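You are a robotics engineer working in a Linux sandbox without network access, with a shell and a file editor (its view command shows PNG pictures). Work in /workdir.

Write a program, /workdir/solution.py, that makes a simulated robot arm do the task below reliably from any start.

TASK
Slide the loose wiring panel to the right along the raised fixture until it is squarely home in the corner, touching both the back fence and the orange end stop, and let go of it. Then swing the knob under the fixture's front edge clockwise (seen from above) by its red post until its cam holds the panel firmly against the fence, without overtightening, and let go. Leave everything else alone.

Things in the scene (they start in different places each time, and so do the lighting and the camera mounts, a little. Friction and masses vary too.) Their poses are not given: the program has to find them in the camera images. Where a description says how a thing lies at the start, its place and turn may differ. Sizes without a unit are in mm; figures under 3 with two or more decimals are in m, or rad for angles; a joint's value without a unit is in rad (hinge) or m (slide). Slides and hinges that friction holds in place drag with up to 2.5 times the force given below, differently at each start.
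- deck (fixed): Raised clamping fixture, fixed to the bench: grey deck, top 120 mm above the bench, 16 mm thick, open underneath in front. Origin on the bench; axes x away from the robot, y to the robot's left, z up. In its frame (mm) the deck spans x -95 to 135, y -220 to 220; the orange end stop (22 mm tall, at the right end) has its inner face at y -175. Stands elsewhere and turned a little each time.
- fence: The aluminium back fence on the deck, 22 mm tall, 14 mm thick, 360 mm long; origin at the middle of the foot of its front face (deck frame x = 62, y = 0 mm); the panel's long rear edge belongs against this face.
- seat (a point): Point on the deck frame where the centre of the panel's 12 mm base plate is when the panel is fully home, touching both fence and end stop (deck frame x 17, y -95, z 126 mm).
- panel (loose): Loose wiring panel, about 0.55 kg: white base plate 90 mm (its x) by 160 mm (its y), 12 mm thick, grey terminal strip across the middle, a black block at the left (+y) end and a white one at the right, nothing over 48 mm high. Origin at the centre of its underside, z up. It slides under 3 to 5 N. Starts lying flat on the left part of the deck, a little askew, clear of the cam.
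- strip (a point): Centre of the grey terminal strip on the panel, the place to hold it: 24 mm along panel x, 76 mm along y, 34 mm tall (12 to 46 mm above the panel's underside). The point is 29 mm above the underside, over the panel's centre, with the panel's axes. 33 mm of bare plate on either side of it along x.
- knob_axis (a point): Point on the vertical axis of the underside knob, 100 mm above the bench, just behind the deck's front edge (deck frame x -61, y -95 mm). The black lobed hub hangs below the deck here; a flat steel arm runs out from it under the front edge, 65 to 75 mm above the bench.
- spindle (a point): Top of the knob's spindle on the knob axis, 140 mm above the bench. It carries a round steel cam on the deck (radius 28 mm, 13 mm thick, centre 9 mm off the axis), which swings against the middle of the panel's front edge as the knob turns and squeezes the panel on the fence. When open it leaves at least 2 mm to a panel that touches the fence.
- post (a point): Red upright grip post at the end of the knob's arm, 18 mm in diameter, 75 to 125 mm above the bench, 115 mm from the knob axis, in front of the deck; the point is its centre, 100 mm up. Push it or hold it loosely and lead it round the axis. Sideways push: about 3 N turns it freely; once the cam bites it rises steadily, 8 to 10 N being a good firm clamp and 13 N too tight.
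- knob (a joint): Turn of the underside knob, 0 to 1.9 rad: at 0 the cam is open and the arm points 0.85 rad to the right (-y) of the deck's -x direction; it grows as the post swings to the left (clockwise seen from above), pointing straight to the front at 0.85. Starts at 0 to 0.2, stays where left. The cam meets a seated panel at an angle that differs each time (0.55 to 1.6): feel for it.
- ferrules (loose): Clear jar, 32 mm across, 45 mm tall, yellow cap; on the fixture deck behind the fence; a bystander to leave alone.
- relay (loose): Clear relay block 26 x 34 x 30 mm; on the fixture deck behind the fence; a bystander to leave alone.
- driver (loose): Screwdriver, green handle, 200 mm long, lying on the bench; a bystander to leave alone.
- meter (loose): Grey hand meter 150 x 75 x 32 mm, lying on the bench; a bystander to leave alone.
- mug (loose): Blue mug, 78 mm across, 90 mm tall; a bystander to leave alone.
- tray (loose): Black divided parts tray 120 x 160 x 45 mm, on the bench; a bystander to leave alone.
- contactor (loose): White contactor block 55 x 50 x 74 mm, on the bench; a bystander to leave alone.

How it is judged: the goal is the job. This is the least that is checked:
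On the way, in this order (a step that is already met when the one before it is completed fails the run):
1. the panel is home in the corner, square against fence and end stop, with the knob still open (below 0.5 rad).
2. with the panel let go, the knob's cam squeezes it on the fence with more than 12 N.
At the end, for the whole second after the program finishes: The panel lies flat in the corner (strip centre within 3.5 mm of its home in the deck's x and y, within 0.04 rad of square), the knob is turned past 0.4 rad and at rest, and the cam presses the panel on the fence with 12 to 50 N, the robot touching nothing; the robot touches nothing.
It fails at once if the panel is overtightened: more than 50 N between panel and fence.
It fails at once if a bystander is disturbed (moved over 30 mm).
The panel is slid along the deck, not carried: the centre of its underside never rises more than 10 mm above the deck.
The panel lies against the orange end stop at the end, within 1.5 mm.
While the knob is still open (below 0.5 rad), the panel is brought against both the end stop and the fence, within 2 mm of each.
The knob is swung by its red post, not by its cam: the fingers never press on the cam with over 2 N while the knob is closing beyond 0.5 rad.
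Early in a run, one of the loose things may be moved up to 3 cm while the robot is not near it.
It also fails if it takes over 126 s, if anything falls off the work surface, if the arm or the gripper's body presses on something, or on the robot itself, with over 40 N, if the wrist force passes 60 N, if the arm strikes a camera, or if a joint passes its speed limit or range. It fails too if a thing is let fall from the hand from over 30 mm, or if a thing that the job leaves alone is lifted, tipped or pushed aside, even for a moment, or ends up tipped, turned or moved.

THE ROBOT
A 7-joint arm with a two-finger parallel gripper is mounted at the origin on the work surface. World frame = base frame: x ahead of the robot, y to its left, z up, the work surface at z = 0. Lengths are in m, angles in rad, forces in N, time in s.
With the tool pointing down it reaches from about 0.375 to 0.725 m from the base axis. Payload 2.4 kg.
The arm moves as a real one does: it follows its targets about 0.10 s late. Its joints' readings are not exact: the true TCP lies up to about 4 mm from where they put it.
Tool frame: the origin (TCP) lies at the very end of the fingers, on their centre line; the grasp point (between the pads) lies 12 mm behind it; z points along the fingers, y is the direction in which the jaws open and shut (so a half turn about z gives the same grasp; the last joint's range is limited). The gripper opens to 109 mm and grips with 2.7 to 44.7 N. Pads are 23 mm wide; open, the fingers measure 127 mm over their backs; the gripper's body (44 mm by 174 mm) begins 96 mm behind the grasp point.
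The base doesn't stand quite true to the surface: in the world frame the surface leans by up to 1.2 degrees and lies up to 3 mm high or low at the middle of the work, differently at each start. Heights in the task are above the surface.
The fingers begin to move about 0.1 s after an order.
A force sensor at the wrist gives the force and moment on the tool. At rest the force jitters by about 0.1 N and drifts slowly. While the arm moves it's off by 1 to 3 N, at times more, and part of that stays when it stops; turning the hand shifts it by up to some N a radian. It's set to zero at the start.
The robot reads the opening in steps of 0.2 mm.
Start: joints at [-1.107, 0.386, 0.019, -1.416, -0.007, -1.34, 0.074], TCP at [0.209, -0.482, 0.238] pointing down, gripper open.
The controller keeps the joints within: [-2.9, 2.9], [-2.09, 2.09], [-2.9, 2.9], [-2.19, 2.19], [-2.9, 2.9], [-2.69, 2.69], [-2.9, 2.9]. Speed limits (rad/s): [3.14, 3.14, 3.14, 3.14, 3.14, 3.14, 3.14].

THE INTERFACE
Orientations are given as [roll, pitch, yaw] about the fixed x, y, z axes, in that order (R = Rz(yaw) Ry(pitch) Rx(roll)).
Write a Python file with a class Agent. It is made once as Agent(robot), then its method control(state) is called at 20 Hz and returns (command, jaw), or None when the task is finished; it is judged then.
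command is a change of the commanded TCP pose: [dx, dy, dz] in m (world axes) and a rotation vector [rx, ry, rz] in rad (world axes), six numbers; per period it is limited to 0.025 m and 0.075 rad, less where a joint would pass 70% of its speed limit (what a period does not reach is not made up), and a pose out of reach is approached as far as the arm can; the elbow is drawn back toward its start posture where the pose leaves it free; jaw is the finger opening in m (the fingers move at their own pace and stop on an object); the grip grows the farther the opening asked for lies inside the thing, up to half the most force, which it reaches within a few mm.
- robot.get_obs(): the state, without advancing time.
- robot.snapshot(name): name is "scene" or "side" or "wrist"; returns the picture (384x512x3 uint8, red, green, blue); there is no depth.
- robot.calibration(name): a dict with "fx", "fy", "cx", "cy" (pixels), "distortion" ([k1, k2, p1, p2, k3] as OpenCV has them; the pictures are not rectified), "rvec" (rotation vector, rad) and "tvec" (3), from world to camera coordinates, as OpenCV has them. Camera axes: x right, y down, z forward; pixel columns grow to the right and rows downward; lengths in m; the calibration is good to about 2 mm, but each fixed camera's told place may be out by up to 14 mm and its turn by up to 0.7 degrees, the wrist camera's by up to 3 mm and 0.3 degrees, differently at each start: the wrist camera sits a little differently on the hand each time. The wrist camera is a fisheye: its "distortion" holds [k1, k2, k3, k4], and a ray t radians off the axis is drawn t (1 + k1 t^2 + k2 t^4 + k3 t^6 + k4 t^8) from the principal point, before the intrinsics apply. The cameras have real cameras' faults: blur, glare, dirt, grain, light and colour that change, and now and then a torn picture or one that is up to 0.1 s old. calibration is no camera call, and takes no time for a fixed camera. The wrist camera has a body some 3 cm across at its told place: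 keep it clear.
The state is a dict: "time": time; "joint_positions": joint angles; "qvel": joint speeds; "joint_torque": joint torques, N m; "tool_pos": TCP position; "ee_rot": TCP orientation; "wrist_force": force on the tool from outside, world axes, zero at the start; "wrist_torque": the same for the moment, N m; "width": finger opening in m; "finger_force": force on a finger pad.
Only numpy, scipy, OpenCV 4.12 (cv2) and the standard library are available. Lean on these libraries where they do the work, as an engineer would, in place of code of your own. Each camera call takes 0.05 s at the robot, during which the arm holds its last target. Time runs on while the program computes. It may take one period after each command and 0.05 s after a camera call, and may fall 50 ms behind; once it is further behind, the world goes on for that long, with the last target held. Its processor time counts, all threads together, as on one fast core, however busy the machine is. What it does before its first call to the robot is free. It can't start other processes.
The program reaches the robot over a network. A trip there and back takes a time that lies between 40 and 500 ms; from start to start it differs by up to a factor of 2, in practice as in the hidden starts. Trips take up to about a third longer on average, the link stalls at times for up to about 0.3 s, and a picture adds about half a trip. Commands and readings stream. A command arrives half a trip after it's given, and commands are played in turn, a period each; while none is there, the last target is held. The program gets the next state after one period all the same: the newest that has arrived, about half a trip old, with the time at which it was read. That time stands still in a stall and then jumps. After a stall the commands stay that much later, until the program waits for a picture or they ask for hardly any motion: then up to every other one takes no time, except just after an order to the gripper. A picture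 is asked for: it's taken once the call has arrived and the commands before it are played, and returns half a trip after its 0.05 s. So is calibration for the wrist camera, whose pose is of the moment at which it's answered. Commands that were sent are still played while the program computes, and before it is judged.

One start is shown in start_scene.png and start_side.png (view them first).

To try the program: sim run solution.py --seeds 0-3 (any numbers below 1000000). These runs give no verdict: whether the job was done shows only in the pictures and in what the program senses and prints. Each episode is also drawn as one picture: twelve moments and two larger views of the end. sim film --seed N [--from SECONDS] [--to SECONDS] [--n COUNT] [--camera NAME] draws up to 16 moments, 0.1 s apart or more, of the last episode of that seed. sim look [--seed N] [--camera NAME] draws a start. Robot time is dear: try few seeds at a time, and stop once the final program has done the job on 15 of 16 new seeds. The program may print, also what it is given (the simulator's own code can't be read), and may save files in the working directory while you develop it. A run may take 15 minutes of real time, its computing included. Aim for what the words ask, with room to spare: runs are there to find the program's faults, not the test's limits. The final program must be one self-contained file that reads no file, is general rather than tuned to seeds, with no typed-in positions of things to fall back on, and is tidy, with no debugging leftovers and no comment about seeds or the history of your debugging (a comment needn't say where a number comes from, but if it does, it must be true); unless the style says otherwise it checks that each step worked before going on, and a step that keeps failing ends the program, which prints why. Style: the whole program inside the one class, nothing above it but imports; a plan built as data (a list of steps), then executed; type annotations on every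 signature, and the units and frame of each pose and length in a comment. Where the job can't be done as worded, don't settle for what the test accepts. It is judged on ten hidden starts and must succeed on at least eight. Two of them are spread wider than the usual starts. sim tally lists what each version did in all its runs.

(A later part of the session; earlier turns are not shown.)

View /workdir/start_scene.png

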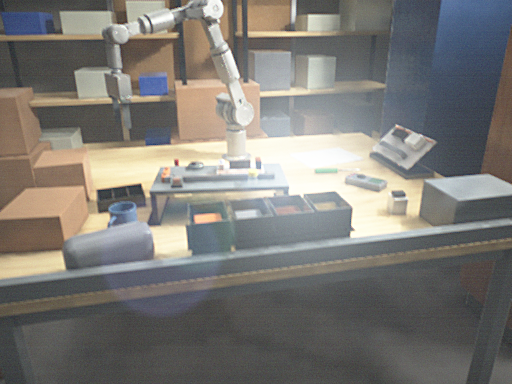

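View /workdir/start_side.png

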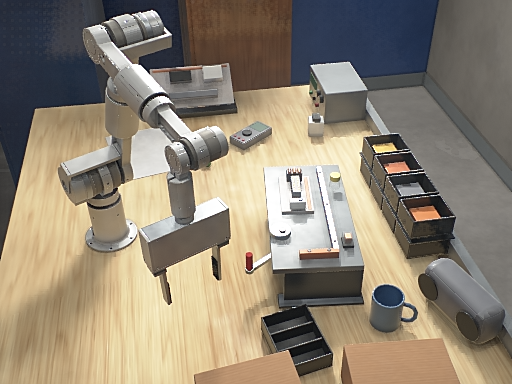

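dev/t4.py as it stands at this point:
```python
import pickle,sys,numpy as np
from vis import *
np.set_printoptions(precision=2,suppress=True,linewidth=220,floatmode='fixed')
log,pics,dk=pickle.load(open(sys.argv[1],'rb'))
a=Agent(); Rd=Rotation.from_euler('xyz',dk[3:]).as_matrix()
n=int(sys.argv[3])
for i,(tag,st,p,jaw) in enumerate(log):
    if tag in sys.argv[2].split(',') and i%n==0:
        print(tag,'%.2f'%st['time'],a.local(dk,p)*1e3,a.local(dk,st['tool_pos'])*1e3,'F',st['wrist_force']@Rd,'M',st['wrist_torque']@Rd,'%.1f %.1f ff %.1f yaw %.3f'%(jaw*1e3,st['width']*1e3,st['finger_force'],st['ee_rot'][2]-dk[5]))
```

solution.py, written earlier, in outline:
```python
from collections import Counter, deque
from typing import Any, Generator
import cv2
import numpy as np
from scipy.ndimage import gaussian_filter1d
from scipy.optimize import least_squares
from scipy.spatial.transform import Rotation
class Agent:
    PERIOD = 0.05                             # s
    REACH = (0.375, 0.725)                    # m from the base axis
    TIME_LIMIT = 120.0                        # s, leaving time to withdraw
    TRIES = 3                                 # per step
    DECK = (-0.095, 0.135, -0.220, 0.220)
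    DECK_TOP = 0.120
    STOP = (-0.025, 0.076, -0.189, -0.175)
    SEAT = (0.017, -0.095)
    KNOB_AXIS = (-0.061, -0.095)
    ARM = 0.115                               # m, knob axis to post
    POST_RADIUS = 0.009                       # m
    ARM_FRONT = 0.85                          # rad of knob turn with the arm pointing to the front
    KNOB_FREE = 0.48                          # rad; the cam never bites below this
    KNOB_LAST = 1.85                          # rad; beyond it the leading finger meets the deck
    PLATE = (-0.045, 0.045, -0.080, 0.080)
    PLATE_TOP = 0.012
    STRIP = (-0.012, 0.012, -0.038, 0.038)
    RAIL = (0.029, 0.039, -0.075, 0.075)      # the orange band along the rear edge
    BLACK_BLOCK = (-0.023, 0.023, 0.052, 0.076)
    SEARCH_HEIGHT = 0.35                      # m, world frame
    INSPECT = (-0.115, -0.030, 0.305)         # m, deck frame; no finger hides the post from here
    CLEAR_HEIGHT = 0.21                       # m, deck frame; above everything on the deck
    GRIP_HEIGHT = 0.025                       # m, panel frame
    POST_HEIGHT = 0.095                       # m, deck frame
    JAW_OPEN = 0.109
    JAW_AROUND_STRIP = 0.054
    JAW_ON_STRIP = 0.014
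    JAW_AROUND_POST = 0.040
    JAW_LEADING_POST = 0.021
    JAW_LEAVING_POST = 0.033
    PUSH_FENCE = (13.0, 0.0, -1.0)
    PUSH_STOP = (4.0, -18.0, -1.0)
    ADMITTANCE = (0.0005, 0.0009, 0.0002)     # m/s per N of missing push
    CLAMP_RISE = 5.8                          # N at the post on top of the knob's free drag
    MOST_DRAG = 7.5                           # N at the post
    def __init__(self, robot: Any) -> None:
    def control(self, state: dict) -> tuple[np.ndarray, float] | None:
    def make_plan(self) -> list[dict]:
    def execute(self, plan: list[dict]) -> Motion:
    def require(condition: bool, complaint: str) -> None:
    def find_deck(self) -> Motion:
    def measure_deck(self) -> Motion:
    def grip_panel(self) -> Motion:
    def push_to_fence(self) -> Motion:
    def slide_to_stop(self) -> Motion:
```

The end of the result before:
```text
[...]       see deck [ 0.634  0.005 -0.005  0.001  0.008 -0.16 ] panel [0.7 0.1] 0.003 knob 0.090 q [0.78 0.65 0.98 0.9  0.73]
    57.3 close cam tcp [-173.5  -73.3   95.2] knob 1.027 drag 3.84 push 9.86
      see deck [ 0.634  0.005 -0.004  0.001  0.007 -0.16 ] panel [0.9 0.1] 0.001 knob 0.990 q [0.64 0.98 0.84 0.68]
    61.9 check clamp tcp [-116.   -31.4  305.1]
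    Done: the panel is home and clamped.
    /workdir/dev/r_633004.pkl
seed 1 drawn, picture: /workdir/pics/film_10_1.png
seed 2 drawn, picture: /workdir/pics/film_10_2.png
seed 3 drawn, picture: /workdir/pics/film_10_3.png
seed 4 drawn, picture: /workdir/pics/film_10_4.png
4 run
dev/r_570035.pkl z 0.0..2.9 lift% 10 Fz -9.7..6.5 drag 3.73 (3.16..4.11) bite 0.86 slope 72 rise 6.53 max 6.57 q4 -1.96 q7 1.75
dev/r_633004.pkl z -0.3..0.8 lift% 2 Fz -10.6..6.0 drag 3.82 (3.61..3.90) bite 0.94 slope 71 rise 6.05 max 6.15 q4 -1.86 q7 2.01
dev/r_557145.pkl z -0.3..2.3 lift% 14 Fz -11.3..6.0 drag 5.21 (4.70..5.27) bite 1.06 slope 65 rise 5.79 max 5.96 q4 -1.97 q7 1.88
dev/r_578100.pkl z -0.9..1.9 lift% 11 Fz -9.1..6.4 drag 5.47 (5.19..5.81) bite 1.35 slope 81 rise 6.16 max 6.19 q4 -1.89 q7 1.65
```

```bash
cd /workdir; cat > dev/t6.py <<'E'
import pickle,sys,numpy as np,cv2
sys.path.insert(0,'/workdir')
from solution import Agent,Rotation
np.set_printoptions(precision=4,suppress=True,linewidth=200)
a=Agent(None); log,pics,dk0=pickle.load(open(sys.argv[1],'rb')); out=[]
for c,im,tag in pics:
    v=a.make_view(im,c); rough,s=a.spot_deck(v,dk0); dk,q=a.fit_deck(v,rough); pn,q2=a.fit_panel(v,dk)
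    print(tag,rough,dk,q,pn,q2, -Rotation.from_rotvec(c['rvec']).inv().apply(c['tvec']))
    o=cv2.resize(im[:300,:,::-1],None,fx=2,fy=2,interpolation=cv2.INTER_CUBIC); o=cv2.convertScaleAbs(o,alpha=130/o.mean())
    for ps,b,h in((dk,a.DECK,.12),(dk,a.STOP,.142),(pn,a.PLATE,.012),(pn,a.RAIL,.012),(pn,a.STRIP,.046)):
        for u in a.project(v,a.place(ps,a.outline(b,h)[0])): cv2.circle(o,tuple((u*2+1).astype(int)),0,(0,255,0),-1)
    out.append(o)
w=out[1:5]
cv2.imwrite('dev/a.png',np.vstack([np.hstack(w[:2]),np.hstack(w[2:])]))
E
python3 dev/t6.py dev/r_557145.pkl;  python3 dev/t4.py dev/r_557145.pkl push_to_fence,slide_to_stop,release_panel 8
```

View /workdir/dev/a.png

```text
find_deck [0.56   0.1404 0.     0.     0.     0.1859] [ 0.5574  0.1442 -0.0059  0.0085  0.0061  0.1836] 0.9878787878787879 [0.5382 0.2178 0.1148 0.0085 0.0061 0.1631] 0.9484536082474226 [0.5527 0.0072 0.5286]
measure_deck [0.5591 0.1449 0.     0.     0.     0.2059] [ 0.5569  0.1515 -0.0052  0.0043  0.0094  0.1959] 0.9818181818181818 [0.5375 0.224  0.1152 0.0043 0.0094 0.1744] 0.8917525773195877 [0.521  0.1164 0.4825]
grip_panel [0.563  0.1511 0.     0.     0.     0.1859] [ 0.5629  0.1448 -0.0042 -0.0034 -0.0006  0.1833] 0.7575757575757576 [ 0.5433  0.2167  0.1155 -0.0034 -0.0006  0.1634] 0.7061855670103093 [0.5594 0.1693 0.3822]
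check_seat [0.5609 0.1354 0.     0.     0.     0.1859] [ 0.558   0.1456 -0.0055  0.0043  0.0097  0.1857] 0.9818181818181818 [0.5942 0.0556 0.1139 0.0043 0.0097 0.1901] 0.9123711340206185 [0.5258 0.1202 0.477 ]
check_clamp [0.5609 0.1354 0.     0.     0.     0.1859] [ 0.5579  0.1455 -0.0056  0.0041  0.0094  0.1859] 0.9848484848484849 [0.5941 0.0559 0.1139 0.0041 0.0094 0.1901] 0.8865979381443299 [0.5266 0.1163 0.4768]
push_to_fence 15.04 [ -1.35  73.12 145.54] [ -4.35  72.38 144.42] F [-6.61 -0.40  6.01] M [-0.03  1.47 -0.04] 14.0 23.9 ff 22.4 yaw -1.593
push_to_fence 15.45 [  2.64  73.23 145.85] [ -2.99  72.66 144.50] F [-2.80  0.24 -0.35] M [ 0.11  0.74 -0.10] 14.0 23.9 ff 22.4 yaw -1.566
push_to_fence 15.85 [  6.64  73.30 145.37] [  2.45  72.22 145.21] F [-0.53 -0.09 -5.34] M [-0.01  0.01  0.00] 14.0 23.9 ff 22.3 yaw -1.563
push_to_fence 16.25 [  9.56  73.27 144.82] [  6.51  72.51 145.10] F [-0.54 -0.10 -5.73] M [-0.00  0.01 -0.00] 14.0 23.9 ff 22.3 yaw -1.563
push_to_fence 16.65 [ 12.16  73.28 144.28] [  9.47  72.55 144.64] F [-0.60 -0.12 -5.08] M [ 0.03  0.05 -0.01] 14.0 23.9 ff 22.3 yaw -1.560
push_to_fence 17.05 [ 14.53  73.27 143.92] [ 11.61  72.52 144.48] F [-2.62 -0.27 -1.28] M [0.04 0.69 0.01] 14.0 23.9 ff 22.4 yaw -1.562
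push_to_fence 17.45 [ 16.41  73.27 143.88] [ 13.84  72.54 144.31] F [-5.33 -0.05  4.19] M [0.02 1.53 0.02] 14.0 23.9 ff 22.4 yaw -1.563
push_to_fence 17.84 [ 17.97  73.29 143.88] [ 15.76  72.55 144.28] F [-5.67  0.07  4.69] M [0.02 1.64 0.01] 14.0 23.9 ff 22.4 yaw -1.563
push_to_fence 18.24 [ 19.56  73.29 143.88] [ 17.34  72.56 144.27] F [-5.57 -0.14  4.86] M [0.02 1.63 0.01] 14.0 23.9 ff 22.4 yaw -1.563
push_to_fence 18.65 [ 21.12  73.29 143.88] [ 18.86  72.57 144.26] F [-6.01 -0.16  4.70] M [0.02 1.69 0.00] 14.0 23.9 ff 22.4 yaw -1.563
push_to_fence 19.04 [ 22.25  73.21 143.88] [ 19.32  72.74 144.24] F [-8.64 -0.43  5.83] M [ 0.02  1.94 -0.07] 14.0 23.9 ff 22.4 yaw -1.568
push_to_fence 19.44 [ 22.92  73.22 143.88] [ 19.56  72.91 144.23] F [-10.88   0.06   6.53] M [ 0.04  2.13 -0.20] 14.0 23.9 ff 22.4 yaw -1.571
push_to_fence 19.84 [ 23.19  73.18 143.88] [ 19.56  72.92 144.23] F [-12.82  -0.44   7.06] M [ 0.01  2.34 -0.18] 14.0 23.9 ff 22.4 yaw -1.571
slide_to_stop 20.25 [ 20.06  72.93 143.73] [ 19.56  72.92 144.23] F [-13.22  -0.45   7.70] M [ 0.03  2.40 -0.18] 14.0 23.9 ff 22.4 yaw -1.570
slide_to_stop 20.92 [ 19.80  70.42 143.92] [ 19.57  72.92 144.18] F [-10.40   0.38  11.01] M [ 0.12  2.28 -0.17] 14.0 23.9 ff 22.4 yaw -1.570
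slide_to_stop 21.32 [ 18.83  60.41 144.69] [ 19.58  72.92 144.18] F [-8.85  3.93 10.49] M [ 0.67  2.12 -0.19] 14.0 23.9 ff 22.4 yaw -1.570
slide_to_stop 21.71 [ 18.39  50.41 145.25] [ 19.59  71.77 144.16] F [-6.21  9.18  7.00] M [ 1.70  1.48 -0.26] 14.0 23.9 ff 22.4 yaw -1.565
slide_to_stop 22.12 [ 18.31  40.41 145.60] [ 19.44  60.97 144.20] F [-5.15  8.08  4.60] M [ 1.49  1.31 -0.27] 14.0 23.9 ff 22.4 yaw -1.564
slide_to_stop 22.52 [ 18.28  30.41 145.87] [ 19.31  50.87 144.23] F [-5.70  7.34  4.39] M [ 1.46  1.27 -0.27] 14.0 23.9 ff 22.4 yaw -1.564
slide_to_stop 22.93 [ 18.21  20.40 146.09] [ 19.19  40.40 144.25] F [-5.54  7.57  3.85] M [ 1.46  1.26 -0.26] 14.0 23.9 ff 22.4 yaw -1.564
slide_to_stop 23.32 [ 18.06  10.40 146.26] [ 19.07  30.29 144.28] F [-6.22  7.34  3.29] M [ 1.44  1.25 -0.25] 14.0 23.9 ff 22.3 yaw -1.564
slide_to_stop 23.73 [ 17.85   0.40 146.39] [ 18.96  19.68 144.31] F [-6.55  7.07  2.41] M [ 1.41  1.21 -0.25] 14.0 23.9 ff 22.3 yaw -1.564
slide_to_stop 24.09 [ 17.68  -9.60 146.50] [ 18.86  10.08 144.33] F [-6.00  7.08  2.40] M [ 1.38  1.18 -0.25] 14.0 23.9 ff 22.3 yaw -1.565
slide_to_stop 24.52 [ 17.54 -19.60 146.58] [ 18.74  -1.13 144.35] F [-5.48  6.64  1.62] M [ 1.36  1.16 -0.24] 14.0 23.9 ff 22.3 yaw -1.565
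slide_to_stop 24.92 [ 17.37 -29.61 146.62] [ 18.63 -11.13 144.37] F [-6.05  6.83  1.86] M [ 1.36  1.15 -0.23] 14.0 23.9 ff 22.3 yaw -1.565
slide_to_stop 25.31 [ 17.21 -39.61 146.69] [ 18.51 -21.05 144.40] F [-5.91  6.34  2.10] M [ 1.37  1.15 -0.23] 14.0 23.9 ff 22.3 yaw -1.565
slide_to_stop 25.73 [ 17.03 -49.61 146.74] [ 18.39 -31.64 144.41] F [-5.97  6.25  1.73] M [ 1.37  1.14 -0.22] 14.0 23.9 ff 22.3 yaw -1.565
slide_to_stop 26.11 [ 16.86 -59.61 146.79] [ 18.28 -41.37 144.44] F [-5.89  6.57  1.81] M [ 1.37  1.14 -0.21] 14.0 23.9 ff 22.3 yaw -1.565
slide_to_stop 26.52 [ 16.73 -69.62 146.73] [ 18.17 -53.22 144.49] F [-5.51  4.66 -0.88] M [ 1.05  0.98 -0.18] 14.0 23.9 ff 22.3 yaw -1.566
slide_to_stop 26.93 [ 16.84 -79.61 146.41] [ 17.96 -67.38 144.57] F [-3.17  2.46 -2.85] M [ 0.68  0.64 -0.15] 14.0 23.9 ff 22.3 yaw -1.565
slide_to_stop 27.31 [ 17.40 -84.41 145.96] [ 17.56 -81.14 145.53] F [-1.17 -0.16 -5.37] M [ 0.05  0.17 -0.04] 14.0 23.9 ff 22.3 yaw -1.563
slide_to_stop 27.72 [ 18.24 -89.20 145.43] [ 16.63 -86.06 145.66] F [-0.63 -0.01 -5.70] M [-0.01  0.03 -0.01] 14.0 23.9 ff 22.3 yaw -1.563
slide_to_stop 28.12 [ 18.94 -93.99 144.91] [ 17.61 -89.40 146.29] F [-2.27  0.82 -4.80] M [ 0.17  0.45 -0.11] 14.0 23.9 ff 22.3 yaw -1.564
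slide_to_stop 28.52 [ 19.04 -98.79 144.52] [ 17.76 -92.50 144.76] F [-5.83  3.22 -2.05] M [ 0.85  1.13 -0.26] 14.0 23.9 ff 22.3 yaw -1.565
slide_to_stop 28.93 [  18.59 -103.23  144.36] [ 17.59 -93.61 144.61] F [-7.87  6.86  0.42] M [ 1.51  1.44 -0.29] 14.0 23.9 ff 22.3 yaw -1.562
slide_to_stop 29.32 [  18.04 -107.30  144.28] [ 17.38 -98.17 144.61] F [-7.17  5.64 -0.43] M [ 1.32  1.23 -0.23] 14.0 23.9 ff 22.3 yaw -1.561
slide_to_stop 29.69 [  17.68 -110.59  144.26] [ 17.47 -98.40 144.57] F [-6.46 10.06  2.00] M [ 1.99  1.32 -0.35] 14.0 23.9 ff 22.4 yaw -1.561
slide_to_stop 30.12 [  17.35 -112.75  144.26] [ 17.60 -98.50 144.54] F [-6.30 13.08  3.82] M [ 2.51  1.42 -0.40] 14.0 23.9 ff 22.4 yaw -1.559
slide_to_stop 30.52 [  17.00 -114.12  144.26] [ 17.63 -98.58 144.52] F [-6.47 14.76  5.12] M [ 2.84  1.51 -0.37] 14.0 23.9 ff 22.4 yaw -1.557
release_panel 30.92 [  17.23 -110.41  144.33] [ 17.64 -98.60 144.51] F [-6.53 15.85  6.86] M [ 3.06  1.56 -0.37] 14.0 24.1 ff 22.4 yaw -1.556
release_panel 31.32 [  18.13 -100.28  144.51] [ 17.64 -98.60 144.51] F [-7.56 12.37  5.55] M [ 2.38  1.61 -0.25] 14.0 23.9 ff 22.3 yaw -1.557
release_panel 31.72 [  18.15 -100.10  144.51] [ 17.78 -98.64 144.68] F [-7.74  3.20 -1.65] M [ 0.86  1.44 -0.15] 14.0 23.9 ff 22.2 yaw -1.561
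release_panel 32.40 [  18.15 -100.10  144.51] [ 17.78 -98.64 144.68] F [-7.60  3.15 -1.74] M [ 0.86  1.43 -0.11] 35.8 23.9 ff 22.2 yaw -1.562
release_panel 32.81 [  18.15 -100.10  144.51] [  21.16 -101.78  145.17] F [-0.03 -0.16  0.32] M [-0.02 -0.02 -0.00] 54.0 32.6 ff 0.0 yaw -1.559
release_panel 33.47 [  18.09 -100.08  150.80] [  19.36 -101.19  144.12] F [-0.37 -0.19  0.20] M [-0.00  0.00  0.00] 54.0 54.1 ff 0.0 yaw -1.561
release_panel 33.88 [ 17.63 -99.88 199.48] [  16.71 -101.20  149.39] F [-1.23 -0.28  0.53] M [-0.00  0.05  0.00] 54.0 54.1 ff 0.0 yaw -1.562
```

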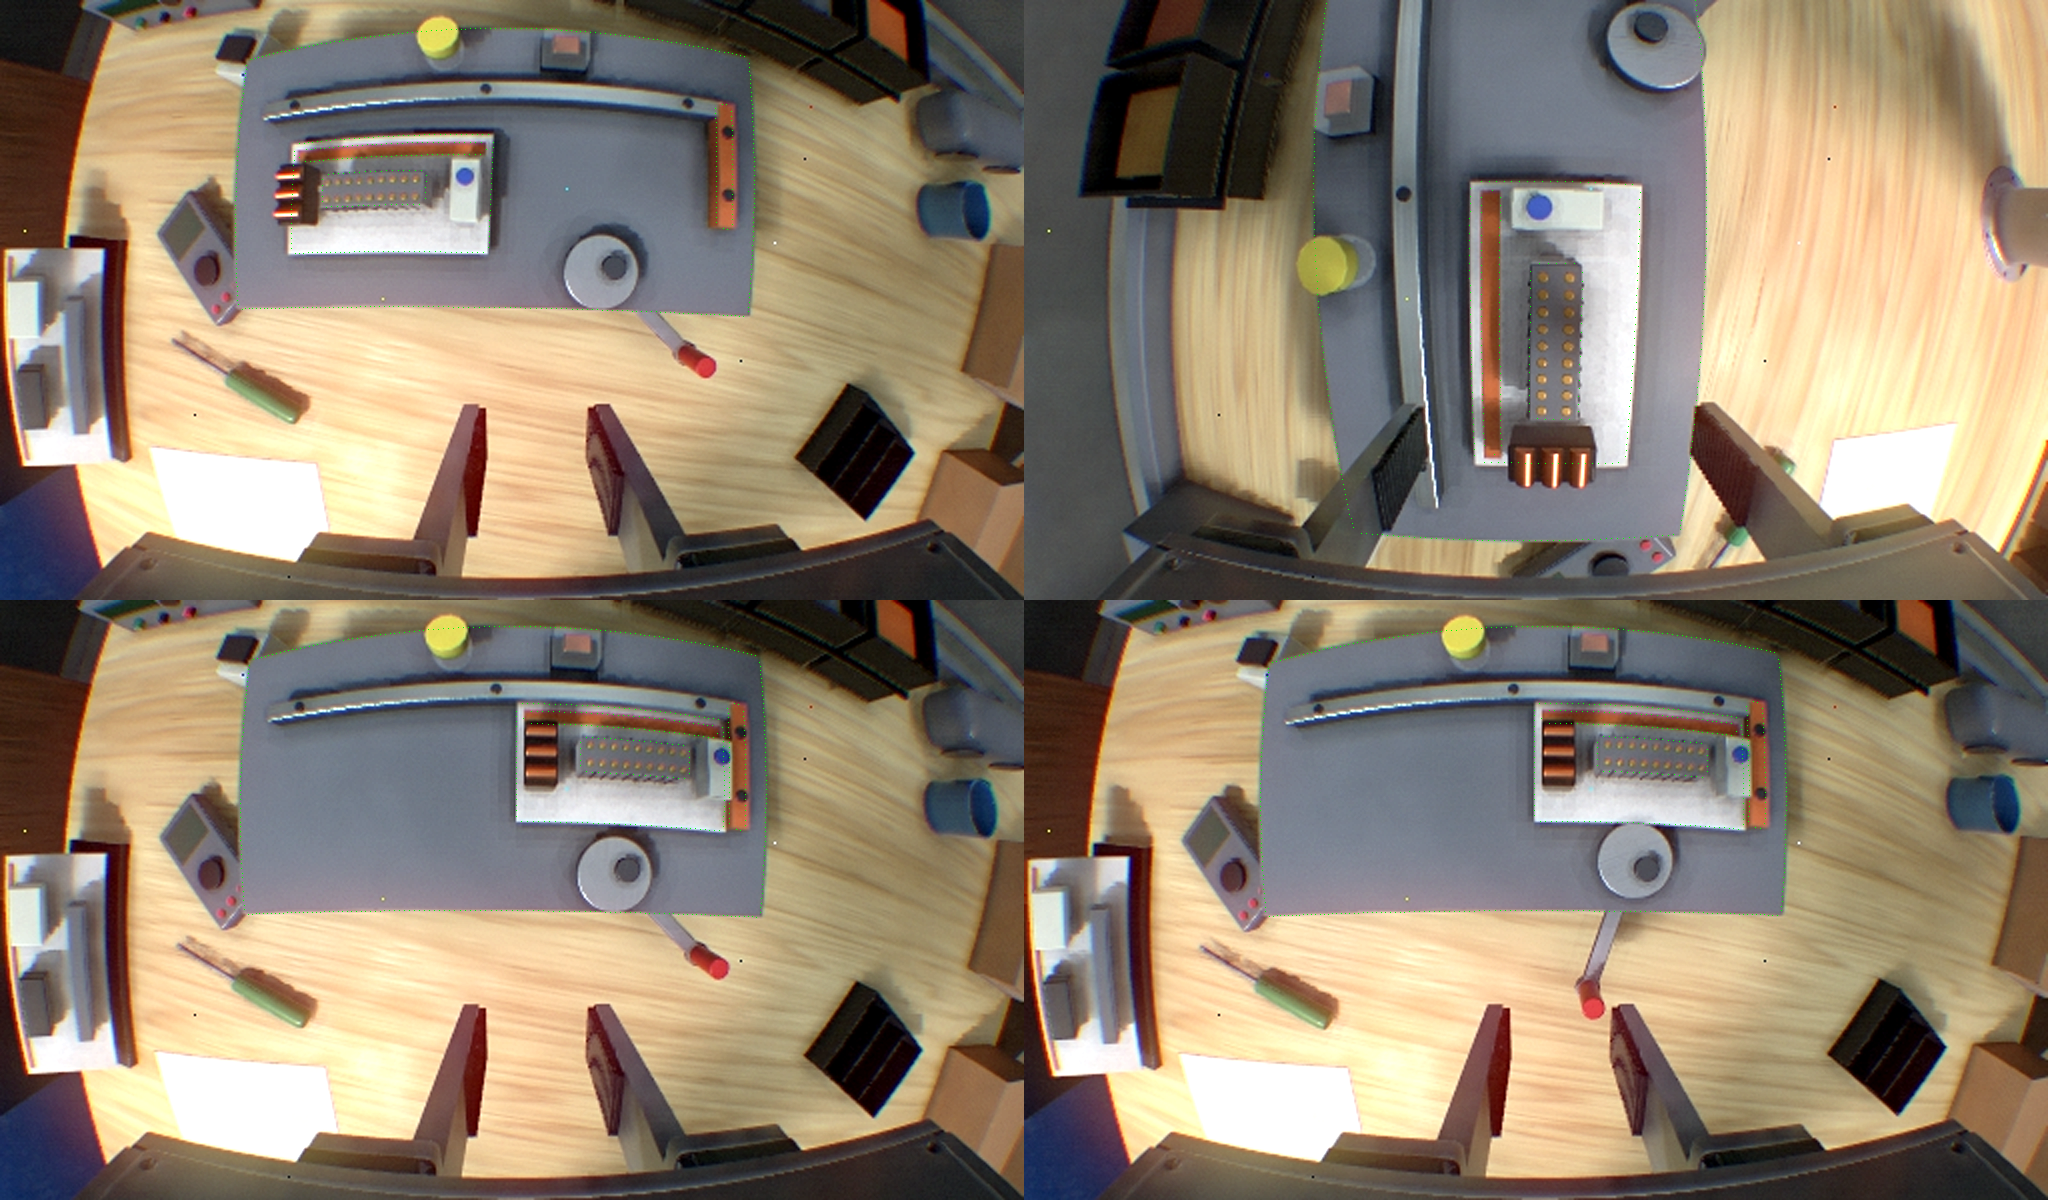

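```bash
cd /workdir; python3 -c "
import pickle,numpy as np
np.set_printoptions(precision=4,suppress=True,linewidth=200)
for f in ('557145','578100'):
  log,pics,dk=pickle.load(open('dev/r_%s.pkl'%f,'rb'))
  for tag in('find_deck','measure_deck','check_seat'):
    i=max(i for i,l in enumerate(log) if l[0]==tag)
    for l in log[i-9:i+4:1]: print(l[0],'%.2f'%l[1]['time'],l[1]['tool_pos'],l[2],l[1]['joint_positions'][[0,2]],np.abs(l[1]['qvel']).max().round(3))
    print()
"
```

```text
find_deck 2.33 [ 0.4545 -0.0381  0.3427] [ 0.4797 -0.0005  0.3499] [-0.3104  0.3851] 0.348
find_deck 2.38 [ 0.4594 -0.0291  0.3448] [0.48 0.   0.35] [-0.2909  0.3897] 0.32
find_deck 2.42 [ 0.4626 -0.0234  0.3461] [0.48 0.   0.35] [-0.278  0.392] 0.298
find_deck 2.48 [ 0.4662 -0.0174  0.3476] [0.48 0.   0.35] [-0.2637  0.3936] 0.27
find_deck 2.52 [ 0.4696 -0.0124  0.3488] [0.48 0.   0.35] [-0.2511  0.394 ] 0.234
find_deck 2.58 [ 0.4726 -0.0083  0.3497] [0.48 0.   0.35] [-0.2401  0.3937] 0.206
find_deck 2.62 [ 0.4751 -0.0048  0.3504] [0.48 0.   0.35] [-0.2304  0.3924] 0.179
find_deck 2.68 [ 0.4776 -0.0023  0.3509] [0.48 0.   0.35] [-0.2208  0.3884] 0.148
find_deck 2.73 [ 0.4792 -0.0012  0.3512] [0.48 0.   0.35] [-0.214   0.3835] 0.122
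find_deck 3.06 [ 0.4788 -0.0057  0.3512] [0.48 0.   0.35] [-0.1878  0.3405] 0.075
measure_deck 3.10 [ 0.479  -0.0048  0.3512] [ 0.4783 -0.0025  0.3501] [-0.1849  0.3387] 0.06
measure_deck 4.12 [ 0.4797 -0.0019  0.3512] [0.4763 0.004  0.3468] [-0.1704  0.3267] 0.003
measure_deck 4.17 [ 0.4797 -0.0019  0.3512] [0.4732 0.0142 0.3417] [-0.1704  0.3267] 0.004

measure_deck 4.48 [0.4799 0.0004 0.3486] [0.4514 0.0848 0.3061] [-0.1615  0.3226] 0.197
measure_deck 4.53 [0.4781 0.0076 0.3451] [0.4507 0.087  0.305 ] [-0.1499  0.3221] 0.345
measure_deck 4.58 [0.4755 0.0166 0.3403] [0.4507 0.087  0.305 ] [-0.1332  0.3223] 0.456
measure_deck 4.62 [0.4724 0.0262 0.3355] [0.4507 0.087  0.305 ] [-0.1162  0.3242] 0.515
measure_deck 4.68 [0.4674 0.0421 0.3279] [0.4507 0.087  0.305 ] [-0.0892  0.3291] 0.523
measure_deck 4.73 [0.4633 0.0562 0.3212] [0.4507 0.087  0.305 ] [-0.0645  0.3336] 0.511
measure_deck 4.78 [0.4591 0.0703 0.3152] [0.4507 0.087  0.305 ] [-0.0387  0.3379] 0.408
measure_deck 4.80 [0.4578 0.0752 0.3135] [0.4507 0.087  0.305 ] [-0.032   0.3418] 0.394
measure_deck 4.88 [0.4546 0.0904 0.3073] [0.4507 0.087  0.305 ] [-0.0043  0.3449] 0.233
measure_deck 5.17 [0.4511 0.0893 0.3048] [0.4507 0.087  0.305 ] [0.0291 0.3057] 0.15
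grip_panel 5.23 [0.4511 0.0881 0.3048] [0.4512 0.0883 0.3046] [0.0312 0.3002] 0.039
grip_panel 6.22 [0.4515 0.0891 0.305 ] [0.4516 0.089  0.3042] [0.044  0.2866] 0.006
grip_panel 6.25 [0.4515 0.0891 0.305 ] [0.4522 0.0901 0.3034] [0.0439 0.2866] 0.003

check_seat 35.96 [0.475  0.0898 0.2884] [0.4533 0.0988 0.3007] [0.0743 0.2462] 0.799
check_seat 35.99 [0.4724 0.0906 0.2901] [0.4531 0.0989 0.3008] [0.0753 0.2475] 0.747
check_seat 36.08 [0.4666 0.0927 0.294 ] [0.4531 0.0989 0.3008] [0.0786 0.2497] 0.64
check_seat 36.12 [0.4637 0.0936 0.2961] [0.4531 0.0989 0.3008] [0.081  0.2499] 0.56
check_seat 36.16 [0.4619 0.0943 0.2973] [0.4531 0.0989 0.3008] [0.0827 0.2498] 0.507
check_seat 36.23 [0.4589 0.0959 0.2992] [0.4531 0.0989 0.3008] [0.0866 0.2494] 0.392
check_seat 36.27 [0.4572 0.0966 0.3004] [0.4531 0.0989 0.3008] [0.0897 0.2478] 0.307
check_seat 36.31 [0.4563 0.0969 0.301 ] [0.4531 0.0989 0.3008] [0.0919 0.246 ] 0.239
check_seat 36.37 [0.4551 0.0973 0.3015] [0.4531 0.0989 0.3008] [0.096  0.2421] 0.138
check_seat 36.70 [0.4526 0.0978 0.3013] [0.4531 0.0989 0.3008] [0.1199 0.214 ] 0.057
straddle_post 36.75 [0.4525 0.0978 0.3011] [0.4525 0.0974 0.3006] [0.1217 0.212 ] 0.029
straddle_post 37.72 [0.4533 0.0981 0.3006] [0.4526 0.096  0.2992] [0.1293 0.2026] 0.002
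straddle_post 37.77 [0.4533 0.0981 0.3006] [0.4527 0.0937 0.297 ] [0.1293 0.2026] 0.002

find_deck 2.32 [ 0.454  -0.0395  0.3438] [ 0.4797 -0.0005  0.3499] [-0.3147  0.3836] 0.347
find_deck 2.38 [ 0.4595 -0.0294  0.3462] [0.48 0.   0.35] [-0.2926  0.3887] 0.316
find_deck 2.43 [ 0.4632 -0.0227  0.3478] [0.48 0.   0.35] [-0.2774  0.3911] 0.29
find_deck 2.48 [ 0.4665 -0.017   0.3492] [0.48 0.   0.35] [-0.2637  0.3923] 0.255
find_deck 2.53 [ 0.4696 -0.0125  0.3504] [0.48 0.   0.35] [-0.2516  0.3924] 0.224
find_deck 2.58 [ 0.4718 -0.009   0.3511] [0.48 0.   0.35] [-0.2426  0.3922] 0.207
find_deck 2.63 [ 0.4742 -0.0053  0.3518] [0.48 0.   0.35] [-0.2315  0.39  ] 0.17
find_deck 2.67 [ 0.4753 -0.004   0.3521] [0.48 0.   0.35] [-0.2261  0.3876] 0.153
find_deck 2.72 [ 0.4764 -0.0028  0.3524] [0.48 0.   0.35] [-0.219   0.3829] 0.127
find_deck 3.05 [ 0.4775 -0.0041  0.3525] [0.48 0.   0.35] [-0.187   0.3406] 0.091
measure_deck 3.11 [ 0.4775 -0.0042  0.3525] [ 0.4773 -0.0063  0.3517] [-0.1844  0.3369] 0.036
measure_deck 4.08 [ 0.4777 -0.0028  0.3525] [ 0.4767 -0.0126  0.3494] [-0.1735  0.3258] 0.002
measure_deck 4.11 [ 0.4777 -0.0028  0.3525] [ 0.4757 -0.0226  0.3456] [-0.1735  0.3257] 0.002

measure_deck 4.53 [ 0.4772 -0.0217  0.3461] [ 0.4652 -0.1279  0.3058] [-0.1903  0.2922] 0.459
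measure_deck 4.58 [ 0.4762 -0.0332  0.3417] [ 0.465 -0.13   0.305] [-0.2044  0.2782] 0.629
measure_deck 4.62 [ 0.4749 -0.0476  0.3364] [ 0.465 -0.13   0.305] [-0.2227  0.262 ] 0.726
measure_deck 4.65 [ 0.4742 -0.0554  0.3335] [ 0.465 -0.13   0.305] [-0.2327  0.2535] 0.747
measure_deck 4.72 [ 0.4721 -0.0768  0.3256] [ 0.465 -0.13   0.305] [-0.2608  0.2312] 0.739
measure_deck 4.77 [ 0.4704 -0.0923  0.3199] [ 0.465 -0.13   0.305] [-0.2817  0.2161] 0.642
measure_deck 4.83 [ 0.4684 -0.1094  0.3141] [ 0.465 -0.13   0.305] [-0.3055  0.2004] 0.524
measure_deck 4.87 [ 0.4659 -0.1212  0.311 ] [ 0.465 -0.13   0.305] [-0.3172  0.1867] 0.273
measure_deck 4.91 [ 0.4637 -0.1283  0.3087] [ 0.465 -0.13   0.305] [-0.325   0.1791] 0.323
measure_deck 5.26 [ 0.4665 -0.1264  0.3052] [ 0.465 -0.13   0.305] [-0.3139  0.1636] 0.055
grip_panel 5.29 [ 0.4663 -0.1269  0.3052] [ 0.4665 -0.1267  0.305 ] [-0.3134  0.1621] 0.035
grip_panel 6.22 [ 0.4649 -0.1288  0.3047] [ 0.4669 -0.1263  0.3046] [-0.3112  0.1538] 0.004
grip_panel 6.28 [ 0.4649 -0.1288  0.3047] [ 0.4678 -0.1255  0.3039] [-0.3111  0.1538] 0.002

check_seat 35.06 [ 0.4881 -0.1465  0.2829] [ 0.464  -0.1342  0.2982] [-0.4057  0.2559] 0.894
check_seat 35.12 [ 0.4829 -0.1442  0.2862] [ 0.4638 -0.1341  0.2983] [-0.4074  0.2585] 0.899
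check_seat 35.17 [ 0.4789 -0.1424  0.2888] [ 0.4638 -0.1341  0.2983] [-0.4084  0.2599] 0.792
check_seat 35.21 [ 0.4762 -0.1411  0.2908] [ 0.4638 -0.1341  0.2983] [-0.4087  0.2605] 0.722
check_seat 35.26 [ 0.4732 -0.1397  0.2929] [ 0.4638 -0.1341  0.2983] [-0.4087  0.2607] 0.648
check_seat 35.32 [ 0.4702 -0.1383  0.2951] [ 0.4638 -0.1341  0.2983] [-0.4088  0.2607] 0.552
check_seat 35.37 [ 0.4681 -0.1373  0.2966] [ 0.4638 -0.1341  0.2983] [-0.4083  0.2601] 0.458
check_seat 35.39 [ 0.4672 -0.1369  0.2972] [ 0.4638 -0.1341  0.2983] [-0.4079  0.2593] 0.413
check_seat 35.45 [ 0.4654 -0.1363  0.2985] [ 0.4638 -0.1341  0.2983] [-0.4061  0.2567] 0.302
check_seat 35.83 [ 0.4626 -0.1345  0.2992] [ 0.4638 -0.1341  0.2983] [-0.3816  0.2253] 0.076
straddle_post 35.89 [ 0.4625 -0.1344  0.299 ] [ 0.4624 -0.1348  0.2985] [-0.379   0.2222] 0.035
straddle_post 36.80 [ 0.4637 -0.1345  0.2982] [ 0.4621 -0.136   0.297 ] [-0.3712  0.2122] 0.004
straddle_post 36.87 [ 0.4637 -0.1345  0.2982] [ 0.4615 -0.1381  0.2946] [-0.3712  0.2123] 0.004
```

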